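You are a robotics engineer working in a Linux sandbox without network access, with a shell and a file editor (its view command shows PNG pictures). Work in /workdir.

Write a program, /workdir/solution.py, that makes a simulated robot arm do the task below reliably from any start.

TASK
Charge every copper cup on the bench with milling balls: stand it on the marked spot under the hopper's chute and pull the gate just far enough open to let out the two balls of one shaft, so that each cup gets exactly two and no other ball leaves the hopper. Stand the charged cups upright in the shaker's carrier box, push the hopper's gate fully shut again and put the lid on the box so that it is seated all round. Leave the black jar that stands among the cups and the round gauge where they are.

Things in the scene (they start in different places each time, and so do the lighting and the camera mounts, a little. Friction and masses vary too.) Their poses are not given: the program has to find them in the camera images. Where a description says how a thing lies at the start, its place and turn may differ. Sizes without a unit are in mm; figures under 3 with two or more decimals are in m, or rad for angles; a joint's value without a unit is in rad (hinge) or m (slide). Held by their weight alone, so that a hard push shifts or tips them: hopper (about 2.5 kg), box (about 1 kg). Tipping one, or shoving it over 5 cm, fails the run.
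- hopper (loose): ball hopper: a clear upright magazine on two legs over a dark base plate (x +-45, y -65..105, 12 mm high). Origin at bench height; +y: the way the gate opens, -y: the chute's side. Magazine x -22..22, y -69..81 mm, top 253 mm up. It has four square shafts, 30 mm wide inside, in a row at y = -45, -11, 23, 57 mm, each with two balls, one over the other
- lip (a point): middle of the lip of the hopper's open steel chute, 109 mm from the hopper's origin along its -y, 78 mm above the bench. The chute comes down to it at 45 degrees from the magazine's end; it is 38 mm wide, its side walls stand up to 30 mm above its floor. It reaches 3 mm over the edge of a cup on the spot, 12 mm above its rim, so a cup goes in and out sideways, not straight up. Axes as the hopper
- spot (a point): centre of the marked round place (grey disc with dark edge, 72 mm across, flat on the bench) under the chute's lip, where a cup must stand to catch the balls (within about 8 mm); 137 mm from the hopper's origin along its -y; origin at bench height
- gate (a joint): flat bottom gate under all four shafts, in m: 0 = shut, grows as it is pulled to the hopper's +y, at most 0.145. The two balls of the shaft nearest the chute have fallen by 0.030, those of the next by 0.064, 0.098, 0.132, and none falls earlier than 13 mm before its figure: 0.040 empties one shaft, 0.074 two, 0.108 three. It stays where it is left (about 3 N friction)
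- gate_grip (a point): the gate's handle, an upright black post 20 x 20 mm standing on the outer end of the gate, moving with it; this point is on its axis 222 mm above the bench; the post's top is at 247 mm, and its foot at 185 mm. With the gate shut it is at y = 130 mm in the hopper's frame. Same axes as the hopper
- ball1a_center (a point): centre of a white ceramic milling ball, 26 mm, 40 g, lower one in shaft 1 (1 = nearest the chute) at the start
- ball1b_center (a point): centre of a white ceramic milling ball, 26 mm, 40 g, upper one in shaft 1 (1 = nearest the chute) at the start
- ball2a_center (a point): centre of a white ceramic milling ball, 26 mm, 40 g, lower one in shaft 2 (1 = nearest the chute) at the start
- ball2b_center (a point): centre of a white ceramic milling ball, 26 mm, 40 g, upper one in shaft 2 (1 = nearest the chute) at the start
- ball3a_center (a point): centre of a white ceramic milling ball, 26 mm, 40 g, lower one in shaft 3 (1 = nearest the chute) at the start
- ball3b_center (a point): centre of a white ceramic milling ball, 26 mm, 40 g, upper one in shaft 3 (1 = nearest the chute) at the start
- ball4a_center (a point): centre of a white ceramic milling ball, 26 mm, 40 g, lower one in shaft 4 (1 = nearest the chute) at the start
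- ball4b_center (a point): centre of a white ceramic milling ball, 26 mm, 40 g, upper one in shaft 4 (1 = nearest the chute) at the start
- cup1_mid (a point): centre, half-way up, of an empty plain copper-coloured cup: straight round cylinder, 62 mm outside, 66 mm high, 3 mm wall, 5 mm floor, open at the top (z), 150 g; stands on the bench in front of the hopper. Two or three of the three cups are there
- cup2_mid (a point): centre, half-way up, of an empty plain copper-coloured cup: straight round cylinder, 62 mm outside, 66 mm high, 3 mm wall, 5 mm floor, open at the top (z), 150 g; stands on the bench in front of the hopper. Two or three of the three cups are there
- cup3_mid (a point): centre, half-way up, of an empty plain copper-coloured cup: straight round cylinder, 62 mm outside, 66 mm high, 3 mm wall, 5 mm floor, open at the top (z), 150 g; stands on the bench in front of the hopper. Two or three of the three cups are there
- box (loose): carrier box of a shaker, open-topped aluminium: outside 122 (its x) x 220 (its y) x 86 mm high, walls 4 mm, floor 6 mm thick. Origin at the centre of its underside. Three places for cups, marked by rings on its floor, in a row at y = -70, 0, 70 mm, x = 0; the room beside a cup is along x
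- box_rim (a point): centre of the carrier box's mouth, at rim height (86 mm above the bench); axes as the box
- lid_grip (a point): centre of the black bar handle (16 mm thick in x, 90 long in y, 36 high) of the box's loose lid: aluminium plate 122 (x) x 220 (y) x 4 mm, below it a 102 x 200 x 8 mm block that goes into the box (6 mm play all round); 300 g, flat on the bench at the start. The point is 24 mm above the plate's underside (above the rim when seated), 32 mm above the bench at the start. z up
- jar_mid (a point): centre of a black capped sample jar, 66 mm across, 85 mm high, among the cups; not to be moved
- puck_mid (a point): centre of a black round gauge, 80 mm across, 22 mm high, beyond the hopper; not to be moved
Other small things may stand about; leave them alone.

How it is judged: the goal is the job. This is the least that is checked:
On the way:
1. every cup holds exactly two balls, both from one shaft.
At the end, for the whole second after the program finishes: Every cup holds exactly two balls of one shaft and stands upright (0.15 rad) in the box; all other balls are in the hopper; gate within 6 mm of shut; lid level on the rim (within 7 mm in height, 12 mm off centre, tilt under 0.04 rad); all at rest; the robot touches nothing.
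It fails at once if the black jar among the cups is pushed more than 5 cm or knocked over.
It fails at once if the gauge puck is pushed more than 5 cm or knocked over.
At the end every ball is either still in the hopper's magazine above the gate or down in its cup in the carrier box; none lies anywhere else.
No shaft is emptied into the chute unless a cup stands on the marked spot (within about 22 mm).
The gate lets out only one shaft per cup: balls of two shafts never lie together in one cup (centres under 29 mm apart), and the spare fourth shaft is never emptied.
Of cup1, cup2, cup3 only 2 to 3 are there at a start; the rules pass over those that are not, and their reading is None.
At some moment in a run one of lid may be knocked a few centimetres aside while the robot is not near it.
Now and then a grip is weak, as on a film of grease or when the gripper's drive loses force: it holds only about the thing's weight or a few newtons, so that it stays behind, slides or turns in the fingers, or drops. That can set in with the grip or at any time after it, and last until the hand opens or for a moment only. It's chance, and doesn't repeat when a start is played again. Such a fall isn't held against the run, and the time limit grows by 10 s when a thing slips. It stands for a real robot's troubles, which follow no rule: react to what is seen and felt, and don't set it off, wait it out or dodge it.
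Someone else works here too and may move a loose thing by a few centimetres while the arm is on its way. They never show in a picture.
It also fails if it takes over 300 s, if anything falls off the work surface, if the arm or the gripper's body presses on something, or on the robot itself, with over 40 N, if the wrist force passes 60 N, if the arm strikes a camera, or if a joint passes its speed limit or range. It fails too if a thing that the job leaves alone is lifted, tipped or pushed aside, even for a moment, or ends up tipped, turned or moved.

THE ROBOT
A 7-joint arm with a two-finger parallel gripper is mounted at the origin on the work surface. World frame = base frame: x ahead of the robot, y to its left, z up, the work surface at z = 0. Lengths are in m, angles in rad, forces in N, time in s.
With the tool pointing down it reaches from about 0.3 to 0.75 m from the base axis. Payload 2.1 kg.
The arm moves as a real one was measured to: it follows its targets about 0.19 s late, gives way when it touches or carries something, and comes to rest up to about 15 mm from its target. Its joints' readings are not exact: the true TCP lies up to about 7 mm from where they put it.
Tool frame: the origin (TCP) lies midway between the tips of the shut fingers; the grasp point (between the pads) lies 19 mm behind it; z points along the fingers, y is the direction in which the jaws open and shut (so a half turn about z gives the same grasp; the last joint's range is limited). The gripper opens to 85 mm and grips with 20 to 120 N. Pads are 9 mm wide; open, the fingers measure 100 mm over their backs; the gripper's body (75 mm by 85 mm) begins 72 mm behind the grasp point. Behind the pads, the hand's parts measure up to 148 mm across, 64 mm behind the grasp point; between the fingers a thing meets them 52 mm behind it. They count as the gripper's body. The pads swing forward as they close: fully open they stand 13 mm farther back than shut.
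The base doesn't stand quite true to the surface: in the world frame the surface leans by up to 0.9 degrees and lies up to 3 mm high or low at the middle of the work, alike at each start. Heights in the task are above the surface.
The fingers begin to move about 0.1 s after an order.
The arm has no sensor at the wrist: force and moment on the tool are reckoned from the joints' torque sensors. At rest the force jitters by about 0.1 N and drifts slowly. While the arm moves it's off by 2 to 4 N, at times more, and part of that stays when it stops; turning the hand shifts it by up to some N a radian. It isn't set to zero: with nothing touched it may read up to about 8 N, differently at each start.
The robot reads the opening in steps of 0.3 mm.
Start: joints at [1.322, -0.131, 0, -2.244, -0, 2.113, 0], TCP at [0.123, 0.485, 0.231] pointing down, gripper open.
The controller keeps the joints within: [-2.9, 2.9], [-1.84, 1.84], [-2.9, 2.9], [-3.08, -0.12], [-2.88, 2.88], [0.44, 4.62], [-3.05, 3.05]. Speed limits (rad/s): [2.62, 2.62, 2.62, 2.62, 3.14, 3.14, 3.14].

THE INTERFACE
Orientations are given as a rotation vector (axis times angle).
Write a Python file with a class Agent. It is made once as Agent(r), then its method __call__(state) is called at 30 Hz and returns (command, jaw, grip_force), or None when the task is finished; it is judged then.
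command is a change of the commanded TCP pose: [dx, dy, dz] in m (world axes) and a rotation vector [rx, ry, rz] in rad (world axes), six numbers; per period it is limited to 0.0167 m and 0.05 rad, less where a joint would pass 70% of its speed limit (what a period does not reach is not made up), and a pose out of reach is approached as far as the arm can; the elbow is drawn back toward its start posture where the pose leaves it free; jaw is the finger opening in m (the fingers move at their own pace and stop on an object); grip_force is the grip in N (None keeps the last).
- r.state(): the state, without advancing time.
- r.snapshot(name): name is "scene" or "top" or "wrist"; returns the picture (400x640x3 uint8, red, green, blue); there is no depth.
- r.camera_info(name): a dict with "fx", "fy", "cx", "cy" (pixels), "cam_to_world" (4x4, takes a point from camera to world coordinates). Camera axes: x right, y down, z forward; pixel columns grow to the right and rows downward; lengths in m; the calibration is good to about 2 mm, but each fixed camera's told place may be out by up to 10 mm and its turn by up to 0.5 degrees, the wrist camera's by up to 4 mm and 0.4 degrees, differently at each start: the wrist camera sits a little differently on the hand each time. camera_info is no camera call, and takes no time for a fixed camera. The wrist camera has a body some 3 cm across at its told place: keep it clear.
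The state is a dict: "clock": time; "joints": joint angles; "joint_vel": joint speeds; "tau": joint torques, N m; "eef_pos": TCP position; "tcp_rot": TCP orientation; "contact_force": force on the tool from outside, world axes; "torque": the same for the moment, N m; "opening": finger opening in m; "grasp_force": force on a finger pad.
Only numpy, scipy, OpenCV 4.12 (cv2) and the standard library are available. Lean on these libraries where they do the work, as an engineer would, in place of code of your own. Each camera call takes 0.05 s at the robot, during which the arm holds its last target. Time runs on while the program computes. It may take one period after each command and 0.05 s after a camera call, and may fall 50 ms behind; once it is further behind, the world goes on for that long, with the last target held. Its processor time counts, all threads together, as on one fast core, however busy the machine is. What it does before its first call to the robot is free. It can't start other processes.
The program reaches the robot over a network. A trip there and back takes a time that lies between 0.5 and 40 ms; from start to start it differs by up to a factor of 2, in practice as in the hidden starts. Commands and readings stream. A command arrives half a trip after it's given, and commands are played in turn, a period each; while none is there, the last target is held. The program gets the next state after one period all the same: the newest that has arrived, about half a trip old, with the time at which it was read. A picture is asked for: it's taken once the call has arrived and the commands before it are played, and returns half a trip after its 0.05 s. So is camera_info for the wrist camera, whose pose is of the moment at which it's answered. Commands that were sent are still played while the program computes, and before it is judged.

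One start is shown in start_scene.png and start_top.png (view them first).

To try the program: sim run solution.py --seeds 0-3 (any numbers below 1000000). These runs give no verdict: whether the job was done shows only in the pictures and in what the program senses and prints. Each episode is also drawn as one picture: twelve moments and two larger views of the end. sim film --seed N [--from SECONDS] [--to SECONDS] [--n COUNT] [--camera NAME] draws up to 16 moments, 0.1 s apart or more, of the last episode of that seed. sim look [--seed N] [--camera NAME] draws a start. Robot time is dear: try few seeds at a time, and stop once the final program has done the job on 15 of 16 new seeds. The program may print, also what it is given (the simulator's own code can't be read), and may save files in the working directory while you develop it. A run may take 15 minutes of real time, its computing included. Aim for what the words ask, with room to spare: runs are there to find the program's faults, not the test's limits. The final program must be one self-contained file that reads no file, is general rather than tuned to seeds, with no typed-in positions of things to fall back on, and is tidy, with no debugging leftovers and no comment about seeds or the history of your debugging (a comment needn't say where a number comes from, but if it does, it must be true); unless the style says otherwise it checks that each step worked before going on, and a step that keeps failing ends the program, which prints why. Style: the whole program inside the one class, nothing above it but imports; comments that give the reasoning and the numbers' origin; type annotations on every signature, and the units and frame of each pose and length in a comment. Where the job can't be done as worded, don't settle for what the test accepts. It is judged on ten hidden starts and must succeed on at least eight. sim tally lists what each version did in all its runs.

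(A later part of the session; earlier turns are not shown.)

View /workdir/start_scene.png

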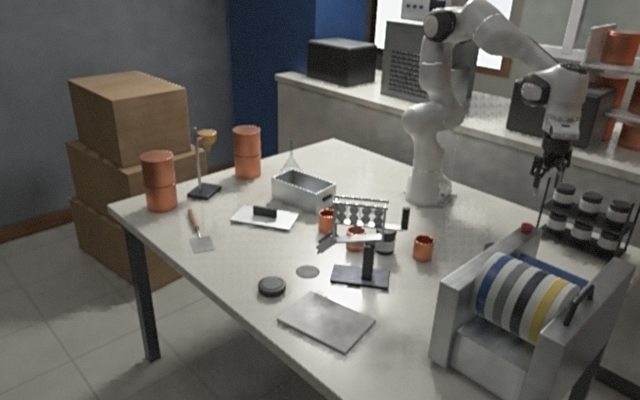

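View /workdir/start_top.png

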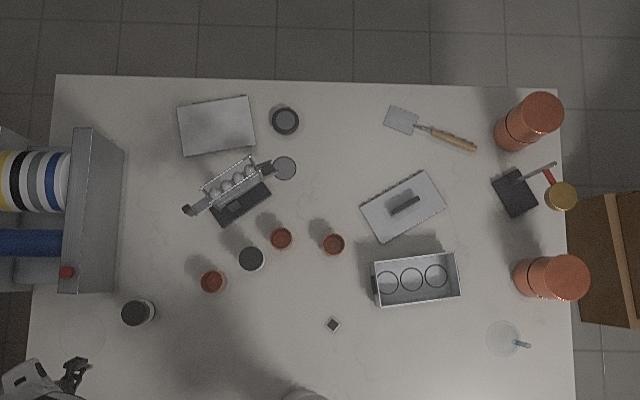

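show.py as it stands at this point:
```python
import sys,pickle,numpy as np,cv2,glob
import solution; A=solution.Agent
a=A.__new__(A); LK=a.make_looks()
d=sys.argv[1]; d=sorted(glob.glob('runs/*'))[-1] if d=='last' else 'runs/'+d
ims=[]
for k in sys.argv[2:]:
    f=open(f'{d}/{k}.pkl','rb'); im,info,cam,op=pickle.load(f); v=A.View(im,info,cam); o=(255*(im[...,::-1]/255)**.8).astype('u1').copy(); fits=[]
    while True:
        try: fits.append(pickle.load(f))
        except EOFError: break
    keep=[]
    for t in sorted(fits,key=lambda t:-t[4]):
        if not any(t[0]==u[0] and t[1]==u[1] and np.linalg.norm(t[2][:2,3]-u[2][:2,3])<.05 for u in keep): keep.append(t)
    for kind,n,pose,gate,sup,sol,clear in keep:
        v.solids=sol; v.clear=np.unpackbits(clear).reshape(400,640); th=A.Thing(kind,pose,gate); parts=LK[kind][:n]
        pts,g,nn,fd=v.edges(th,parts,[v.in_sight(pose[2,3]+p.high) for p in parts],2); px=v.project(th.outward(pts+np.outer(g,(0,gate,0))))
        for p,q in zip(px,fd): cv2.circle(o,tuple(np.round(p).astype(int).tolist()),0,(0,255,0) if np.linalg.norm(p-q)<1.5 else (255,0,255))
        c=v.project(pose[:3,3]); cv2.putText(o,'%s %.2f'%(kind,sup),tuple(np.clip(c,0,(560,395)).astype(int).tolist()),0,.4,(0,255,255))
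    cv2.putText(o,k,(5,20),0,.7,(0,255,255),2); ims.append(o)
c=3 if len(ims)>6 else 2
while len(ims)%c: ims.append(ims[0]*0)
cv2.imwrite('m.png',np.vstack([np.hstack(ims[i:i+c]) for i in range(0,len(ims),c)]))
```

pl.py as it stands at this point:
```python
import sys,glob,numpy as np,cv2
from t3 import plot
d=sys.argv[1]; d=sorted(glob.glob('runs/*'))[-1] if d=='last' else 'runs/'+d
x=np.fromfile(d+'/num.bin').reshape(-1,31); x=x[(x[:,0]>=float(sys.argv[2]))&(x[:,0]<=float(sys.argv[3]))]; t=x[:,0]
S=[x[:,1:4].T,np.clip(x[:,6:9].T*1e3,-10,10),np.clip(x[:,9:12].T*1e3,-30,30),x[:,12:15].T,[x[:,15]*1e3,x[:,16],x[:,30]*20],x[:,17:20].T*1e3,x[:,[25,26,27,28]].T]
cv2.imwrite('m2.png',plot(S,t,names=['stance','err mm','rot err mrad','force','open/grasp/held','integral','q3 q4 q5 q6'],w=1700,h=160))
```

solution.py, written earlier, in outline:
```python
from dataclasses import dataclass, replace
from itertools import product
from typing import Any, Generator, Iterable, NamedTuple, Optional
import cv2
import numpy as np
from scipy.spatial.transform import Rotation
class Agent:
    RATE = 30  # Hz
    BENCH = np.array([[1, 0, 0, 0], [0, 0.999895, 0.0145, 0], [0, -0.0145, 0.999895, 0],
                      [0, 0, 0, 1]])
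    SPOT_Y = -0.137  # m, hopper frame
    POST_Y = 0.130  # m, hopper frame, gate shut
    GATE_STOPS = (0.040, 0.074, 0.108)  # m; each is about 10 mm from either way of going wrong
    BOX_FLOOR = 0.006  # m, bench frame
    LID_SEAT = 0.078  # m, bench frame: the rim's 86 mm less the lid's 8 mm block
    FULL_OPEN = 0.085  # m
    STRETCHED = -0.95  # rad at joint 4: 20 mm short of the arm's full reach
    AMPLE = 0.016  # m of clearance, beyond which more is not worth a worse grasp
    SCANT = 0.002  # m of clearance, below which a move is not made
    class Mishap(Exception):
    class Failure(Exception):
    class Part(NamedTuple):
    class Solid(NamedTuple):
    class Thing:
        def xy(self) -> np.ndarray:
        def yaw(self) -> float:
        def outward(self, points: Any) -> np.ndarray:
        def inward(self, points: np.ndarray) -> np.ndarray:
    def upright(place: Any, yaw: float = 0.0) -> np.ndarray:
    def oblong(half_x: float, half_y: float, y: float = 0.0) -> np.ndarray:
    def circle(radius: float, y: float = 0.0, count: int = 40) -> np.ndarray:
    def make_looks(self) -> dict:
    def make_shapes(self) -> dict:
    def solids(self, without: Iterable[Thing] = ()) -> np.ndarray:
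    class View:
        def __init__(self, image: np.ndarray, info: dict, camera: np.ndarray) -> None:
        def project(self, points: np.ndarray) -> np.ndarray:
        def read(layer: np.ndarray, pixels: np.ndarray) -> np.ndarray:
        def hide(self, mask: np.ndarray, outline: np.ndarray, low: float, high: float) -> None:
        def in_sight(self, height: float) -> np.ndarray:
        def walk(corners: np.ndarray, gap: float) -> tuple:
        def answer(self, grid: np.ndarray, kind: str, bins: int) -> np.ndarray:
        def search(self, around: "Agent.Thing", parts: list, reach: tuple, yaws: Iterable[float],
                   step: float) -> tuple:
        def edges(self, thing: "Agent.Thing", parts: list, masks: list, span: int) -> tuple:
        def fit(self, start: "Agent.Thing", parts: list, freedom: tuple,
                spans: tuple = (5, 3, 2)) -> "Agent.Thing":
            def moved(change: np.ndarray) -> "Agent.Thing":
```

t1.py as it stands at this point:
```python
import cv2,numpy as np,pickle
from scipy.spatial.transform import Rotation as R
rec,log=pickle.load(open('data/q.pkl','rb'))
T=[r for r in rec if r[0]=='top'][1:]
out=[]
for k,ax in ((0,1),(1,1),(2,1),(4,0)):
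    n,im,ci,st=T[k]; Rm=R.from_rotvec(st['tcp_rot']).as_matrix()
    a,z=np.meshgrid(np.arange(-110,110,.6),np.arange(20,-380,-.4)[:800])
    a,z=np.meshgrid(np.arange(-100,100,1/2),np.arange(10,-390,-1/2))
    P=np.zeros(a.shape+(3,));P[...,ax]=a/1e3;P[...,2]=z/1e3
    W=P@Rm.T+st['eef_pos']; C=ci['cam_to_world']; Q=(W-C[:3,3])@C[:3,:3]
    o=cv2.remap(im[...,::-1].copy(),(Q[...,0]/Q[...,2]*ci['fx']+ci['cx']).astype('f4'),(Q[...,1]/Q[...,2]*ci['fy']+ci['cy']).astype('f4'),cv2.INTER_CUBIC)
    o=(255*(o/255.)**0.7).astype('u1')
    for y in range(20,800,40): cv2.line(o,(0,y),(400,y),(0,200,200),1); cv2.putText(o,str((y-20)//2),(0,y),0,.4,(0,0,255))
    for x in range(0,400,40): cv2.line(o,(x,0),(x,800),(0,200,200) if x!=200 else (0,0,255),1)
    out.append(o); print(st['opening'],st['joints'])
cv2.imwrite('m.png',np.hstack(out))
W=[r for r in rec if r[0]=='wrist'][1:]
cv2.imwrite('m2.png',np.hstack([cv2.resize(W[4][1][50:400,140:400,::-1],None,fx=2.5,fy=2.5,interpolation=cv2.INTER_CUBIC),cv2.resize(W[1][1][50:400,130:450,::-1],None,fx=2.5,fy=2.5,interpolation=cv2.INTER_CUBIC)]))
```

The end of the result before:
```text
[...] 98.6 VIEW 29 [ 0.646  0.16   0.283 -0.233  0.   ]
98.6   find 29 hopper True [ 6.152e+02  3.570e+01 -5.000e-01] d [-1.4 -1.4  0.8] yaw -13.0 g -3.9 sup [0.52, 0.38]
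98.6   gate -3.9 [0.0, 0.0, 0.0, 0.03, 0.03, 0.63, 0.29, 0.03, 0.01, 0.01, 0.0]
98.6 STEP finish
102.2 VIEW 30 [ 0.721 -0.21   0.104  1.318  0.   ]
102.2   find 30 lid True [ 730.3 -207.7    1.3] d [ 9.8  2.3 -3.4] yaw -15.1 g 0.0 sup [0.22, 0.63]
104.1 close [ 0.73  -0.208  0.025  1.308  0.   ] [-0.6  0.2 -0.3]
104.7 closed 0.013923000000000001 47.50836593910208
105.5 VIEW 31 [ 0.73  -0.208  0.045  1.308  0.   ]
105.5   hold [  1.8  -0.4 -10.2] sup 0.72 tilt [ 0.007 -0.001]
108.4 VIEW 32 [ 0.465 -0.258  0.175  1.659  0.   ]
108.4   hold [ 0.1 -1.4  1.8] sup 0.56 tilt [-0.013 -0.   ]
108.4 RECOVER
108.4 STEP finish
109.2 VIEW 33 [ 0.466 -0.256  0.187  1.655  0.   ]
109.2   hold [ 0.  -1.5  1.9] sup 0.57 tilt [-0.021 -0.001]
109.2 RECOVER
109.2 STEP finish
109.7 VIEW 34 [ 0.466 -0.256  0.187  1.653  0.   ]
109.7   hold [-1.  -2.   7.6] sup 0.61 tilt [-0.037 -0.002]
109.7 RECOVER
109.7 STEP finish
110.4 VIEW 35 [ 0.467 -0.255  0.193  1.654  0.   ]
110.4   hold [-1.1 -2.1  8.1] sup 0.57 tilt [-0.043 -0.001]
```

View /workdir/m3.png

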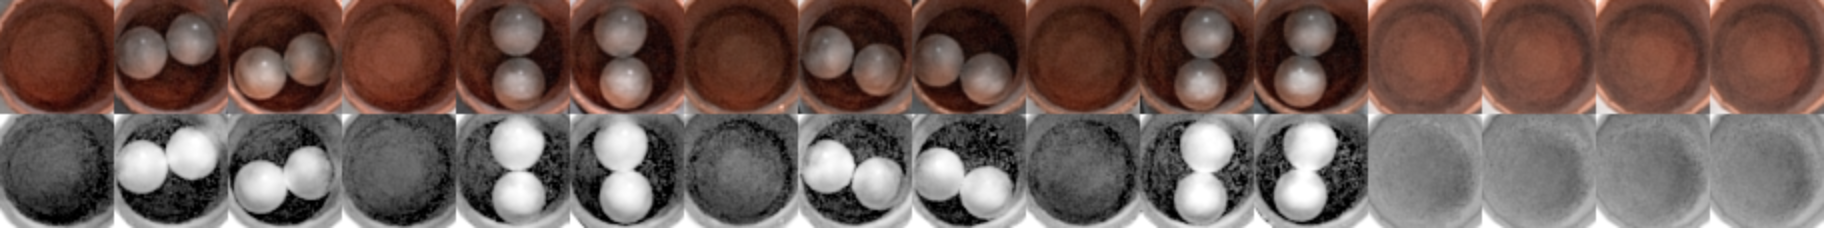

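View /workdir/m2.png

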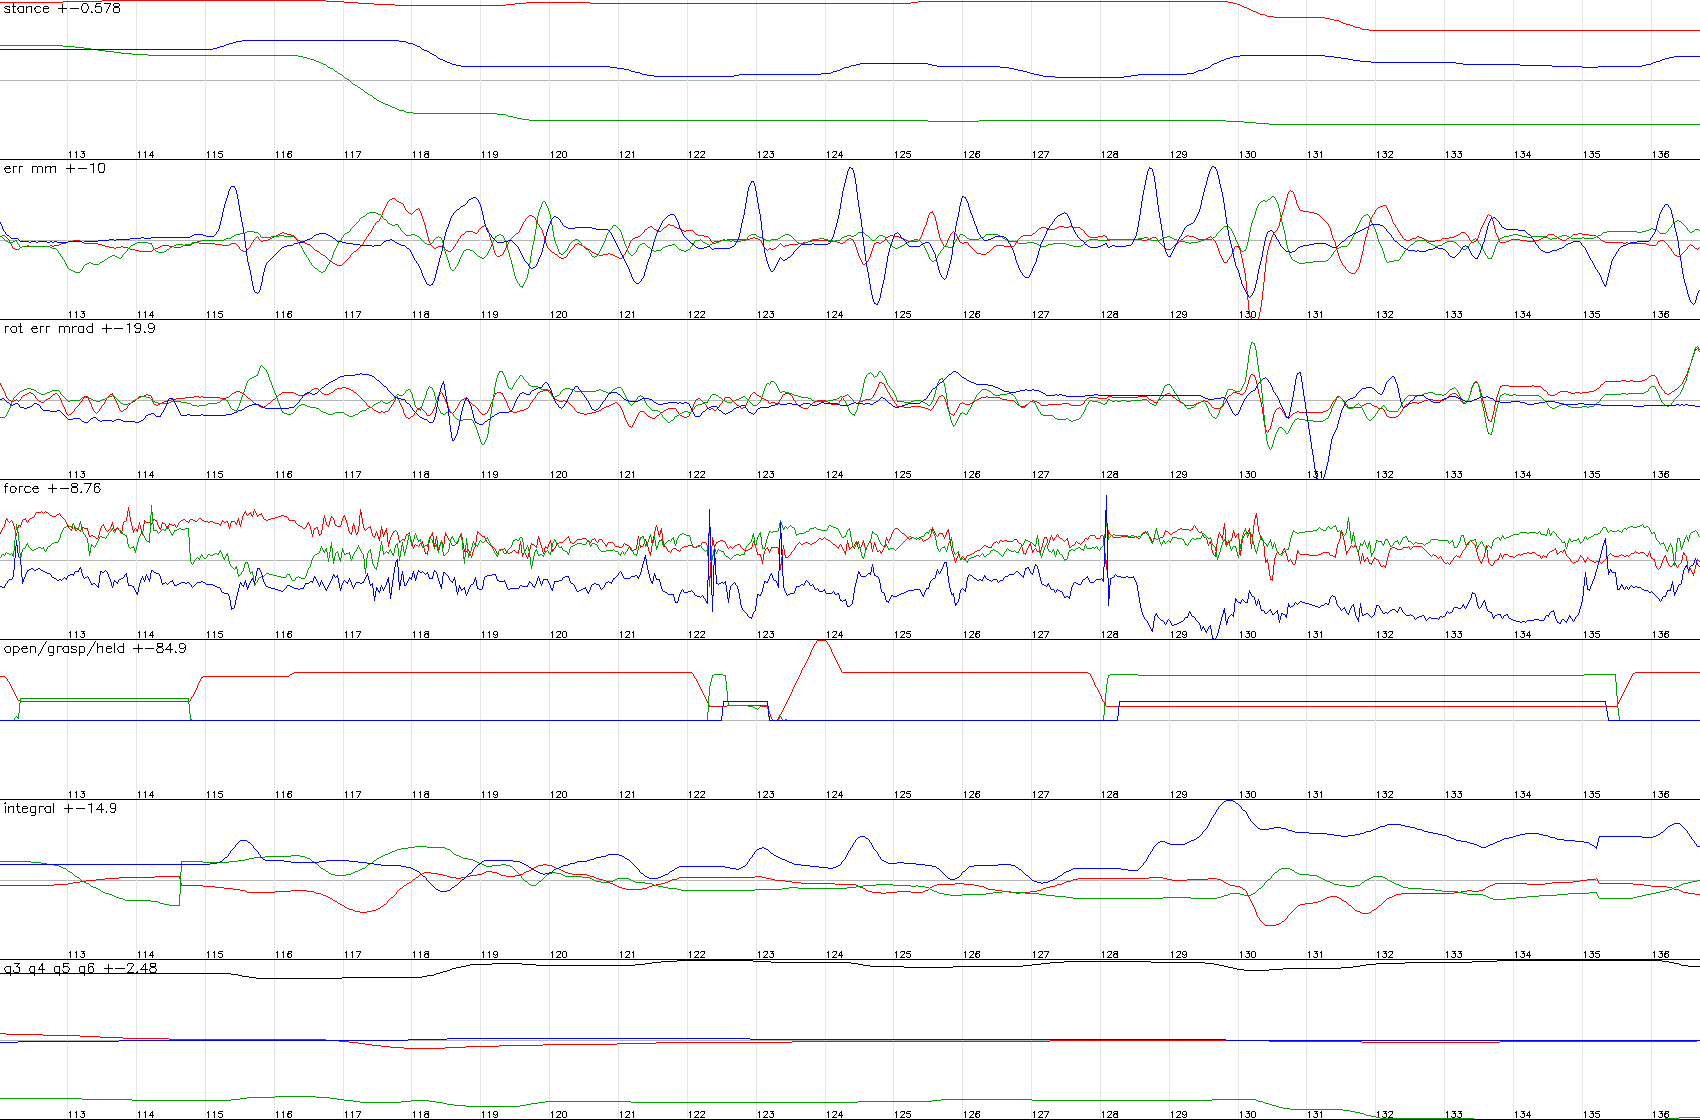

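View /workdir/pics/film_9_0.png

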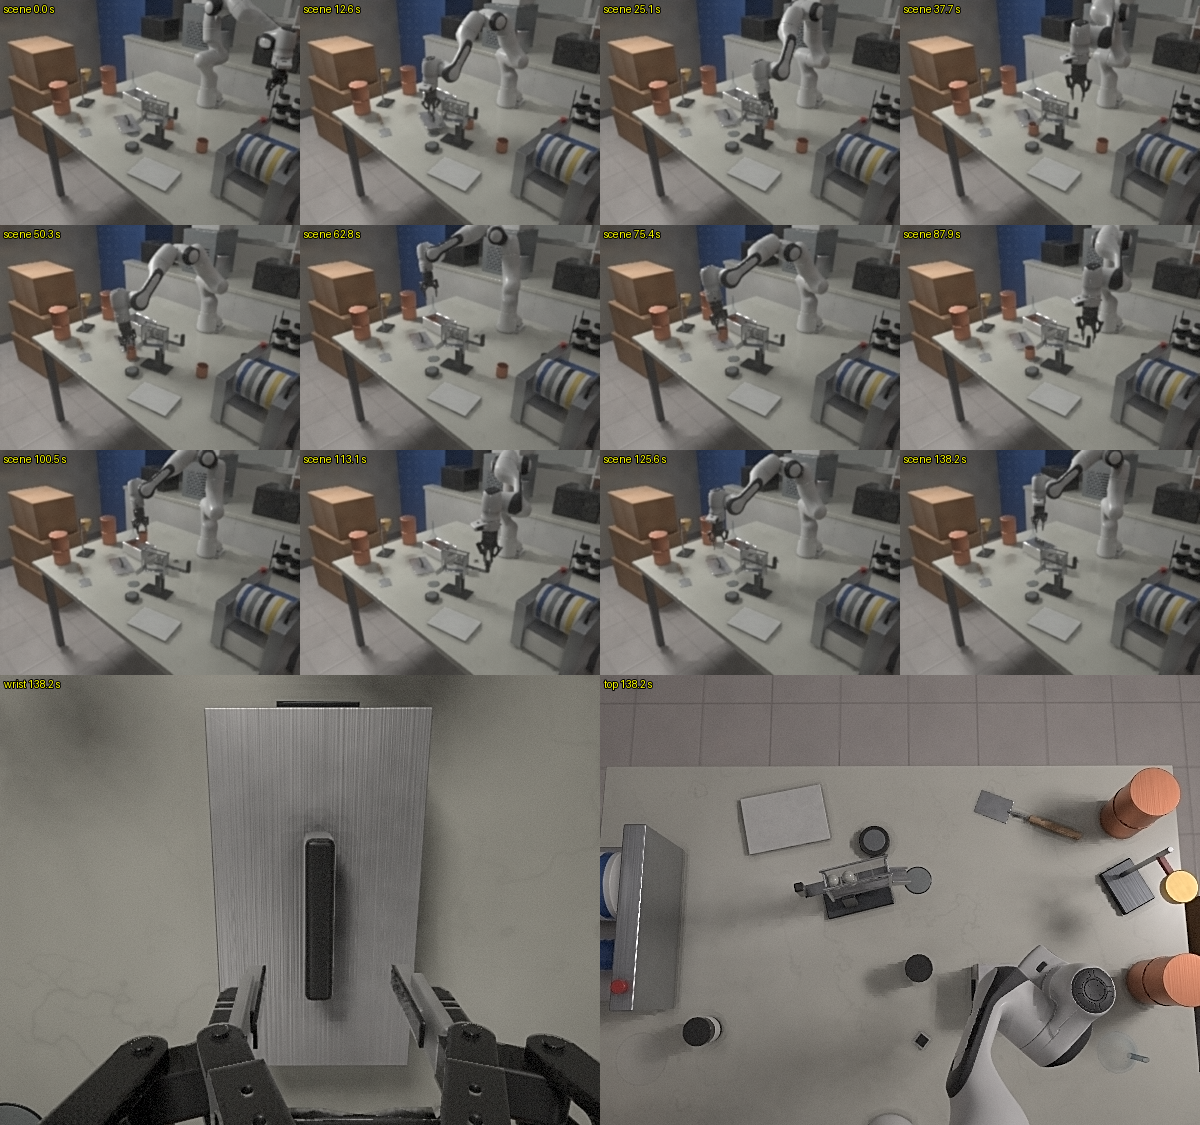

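```bash
cd /workdir; python3 show.py 226432711 12 34 18 19 31 32 39 40 41; python3 pl.py 226432813 100 112
```

View /workdir/m.png

View /workdir/m2.png

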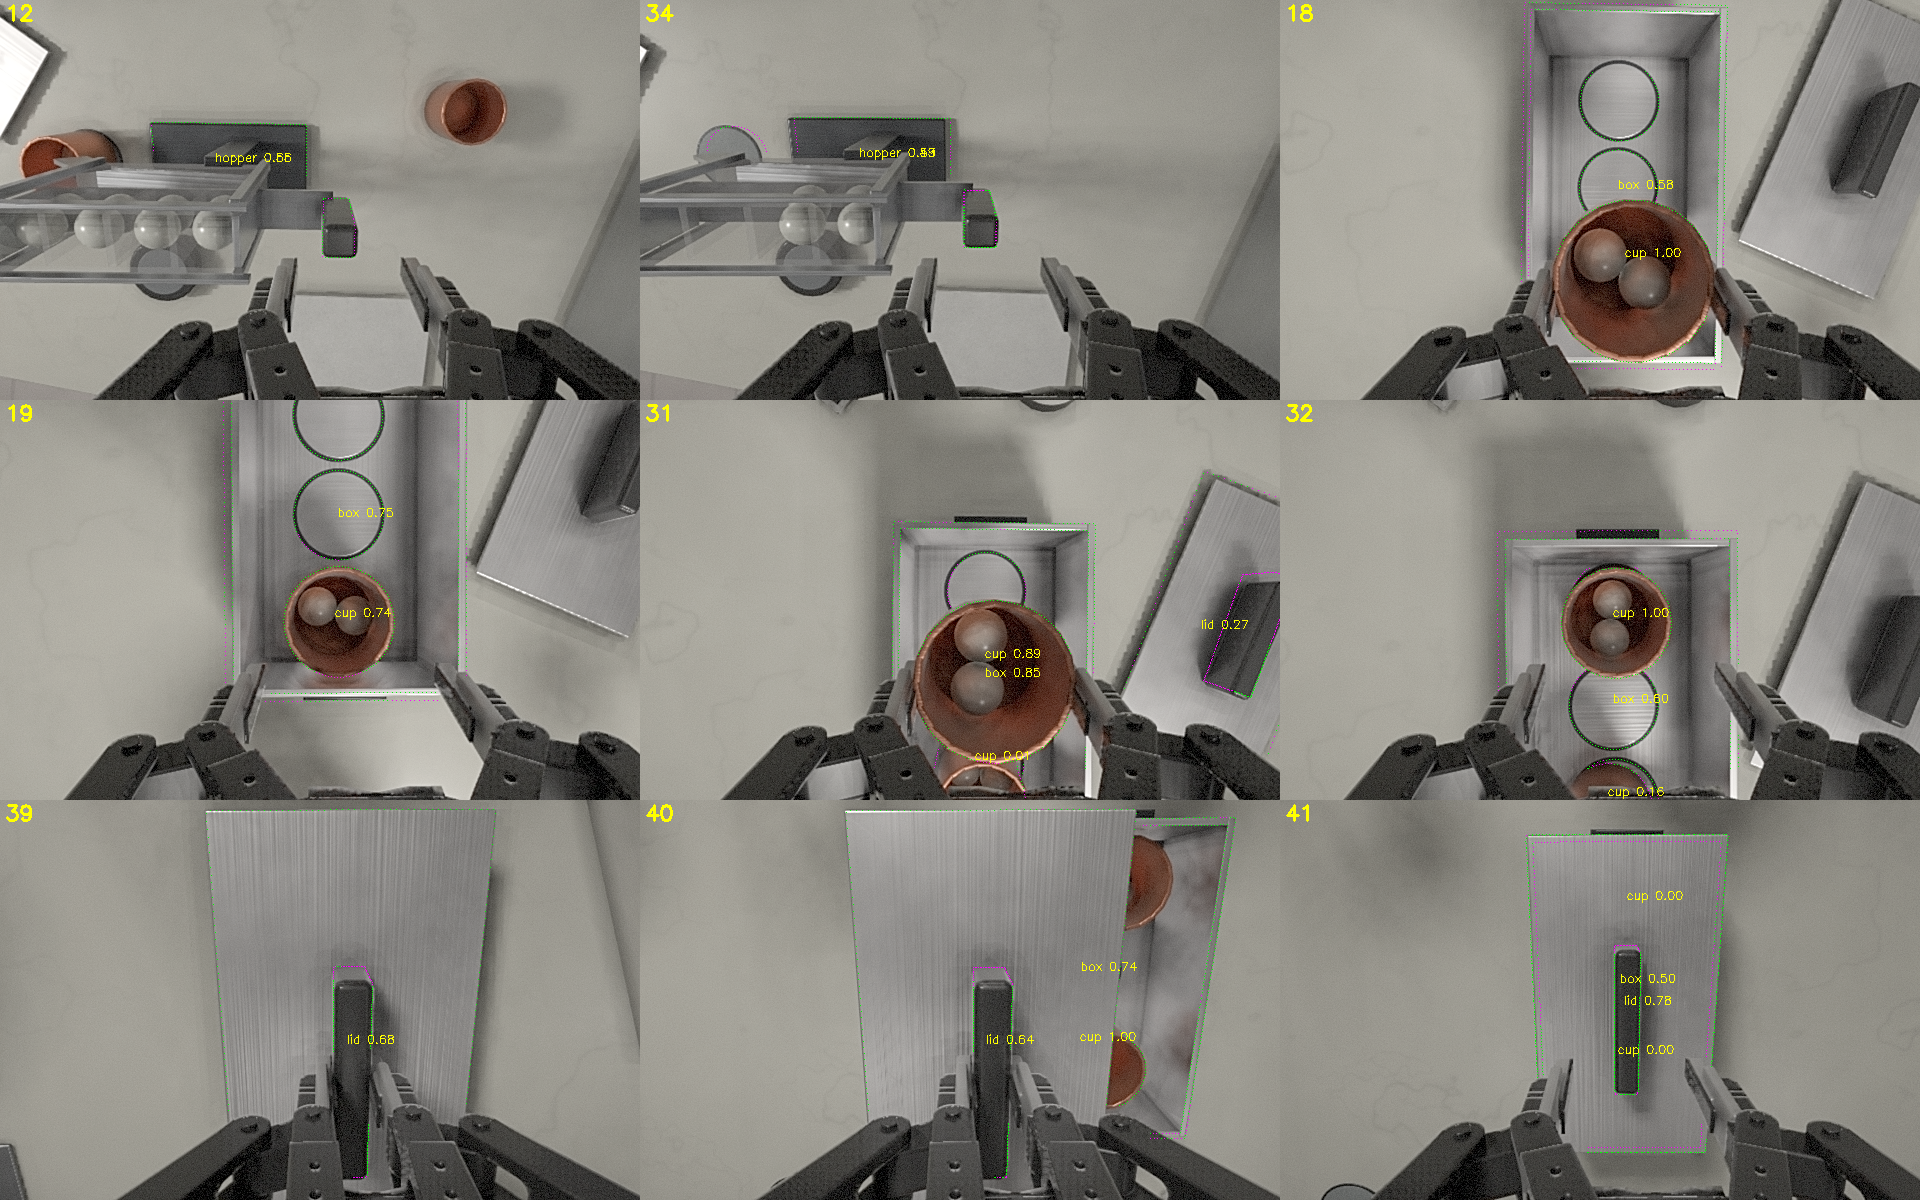

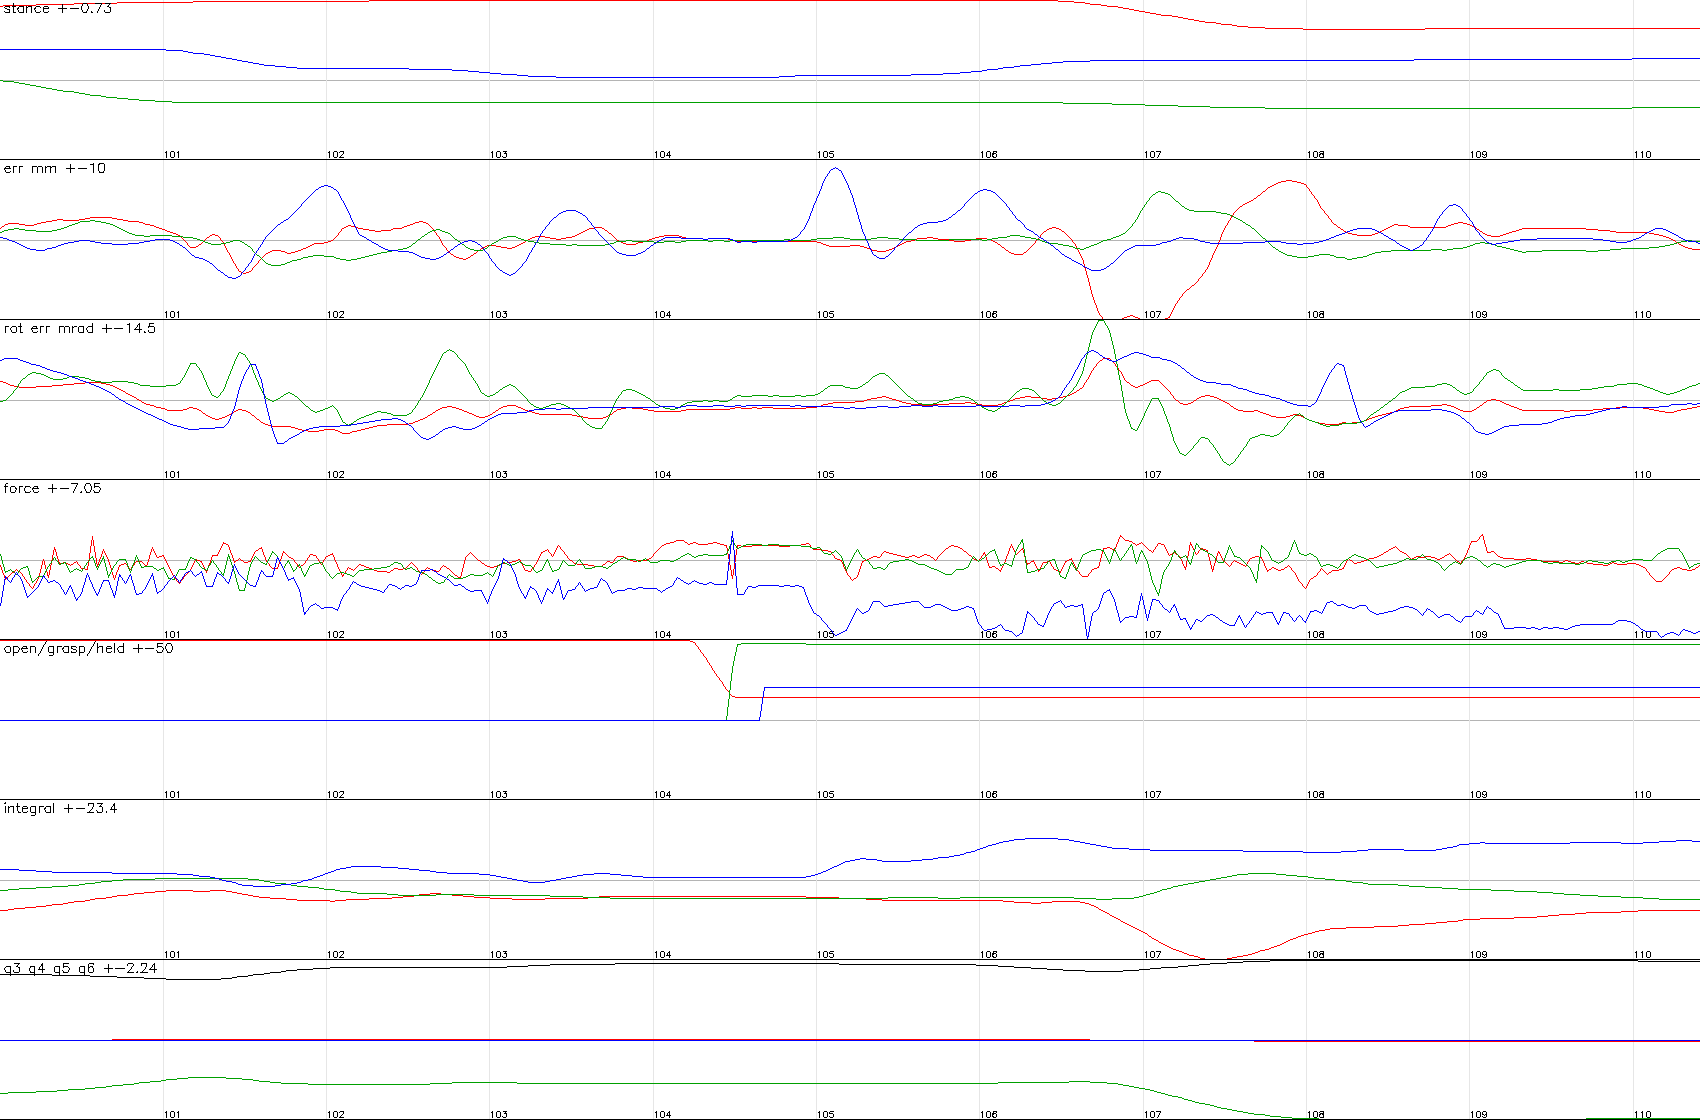

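```bash
cd /workdir; cat > t11.py <<'E'
import sys,pickle,numpy as np,cv2,glob
import solution; A=solution.Agent
np.set_printoptions(precision=2,suppress=True,linewidth=200)
a=A.__new__(A); LK=a.make_looks()
def load(d,k,kind):
    f=open(f'runs/{d}/{k}.pkl','rb'); im,info,cam,op=pickle.load(f); v=A.View(im,info,cam); fits=[]
    while True:
        try: fits.append(pickle.load(f))
        except EOFError: break
    t=max([t for t in fits if t[0]==kind and t[1]==len(LK[kind])],key=lambda t:t[4]); v.solids=t[5]; v.clear=np.unpackbits(t[6]).reshape(400,640)
    return im,v,A.Thing(kind,t[2],t[3])
def over(im,v,th,parts,box,s=3):
    o=cv2.resize((255*(im[...,::-1]/255)**.8).astype('u1'),None,fx=s,fy=s,interpolation=cv2.INTER_CUBIC)
    pts,g,nn,fd=v.edges(th,parts,[v.in_sight(th.pose[2,3]+p.high) for p in parts],2); px=v.project(th.outward(pts+np.outer(g,(0,th.gate,0))))
    for p,q in zip(px,fd): cv2.circle(o,tuple(np.round((p+.5)*s-.5).astype(int).tolist()),1,(0,255,0) if np.linalg.norm(p-q)<1.5 else (255,0,255),-1)
    return o[box[1]*s:box[3]*s,box[0]*s:box[2]*s]
if __name__=='__main__':
  o=[]
  for k,kind,b in ((18,'box',(200,0,500,250)),(31,'box',(200,100,500,350)),(32,'box',(200,100,500,350)),(34,'hopper',(50,60,350,310))):
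    im,v,th=load('226432711',k,kind); o.append(over(im,v,th,LK[kind],b))
    f=v.fit(th,LK[kind],(.01,.01,.02,.05,.05,.03,.01),(7,5,3,2)); print(k,th.pose[:3,3]*1e3,f.pose[:3,3]*1e3,f.pose[:2,2]*57,f.support,f.gate)
  cv2.imwrite('m.png',np.vstack([np.hstack(o[:2]),np.hstack(o[2:])]))
  rec,log=pickle.load(open('data/q.pkl','rb')); im=[r for r in rec if r[0]=='wrist'][2][1].astype('f4').mean(2)
  for x in (10,60,120,400,440,500,560,630):
    c=im[270:300,x-5:x+5].mean(1); g=np.abs(np.gradient(c)); i=g.argmax(); print(x,270+(g[i-2:i+3]*np.arange(i-2,i+3)).sum()/g[i-2:i+3].sum() if 2<i<27 else None)
E
python3 t11.py
```

View /workdir/m.png

```text
18 [ 352.26 -321.57    0.06] [ 351.93 -320.     -5.12] [ 1.51 -0.76] 0.91208805226839 0.0
31 [ 354.87 -321.58   -2.47] [ 353.52 -321.4    -2.33] [ 1.18 -0.18] 0.9066402988439132 0.0
32 [ 351.26 -314.23    0.54] [ 351.01 -314.03    0.68] [ 0.17 -0.37] 0.5948049208616757 0.0
34 [604.15  51.93   0.19] [605.01  46.95   5.52] [-0.39  0.78] 0.8580898880073241 -0.0005192738570388951
10 281.6401747857057
60 282.24991358421266
120 282.79923340152186
400 285.73870524968913
440 285.83695635375216
500 284.3108291293184
560 286.9642855437715
630 287.8279916785825
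```

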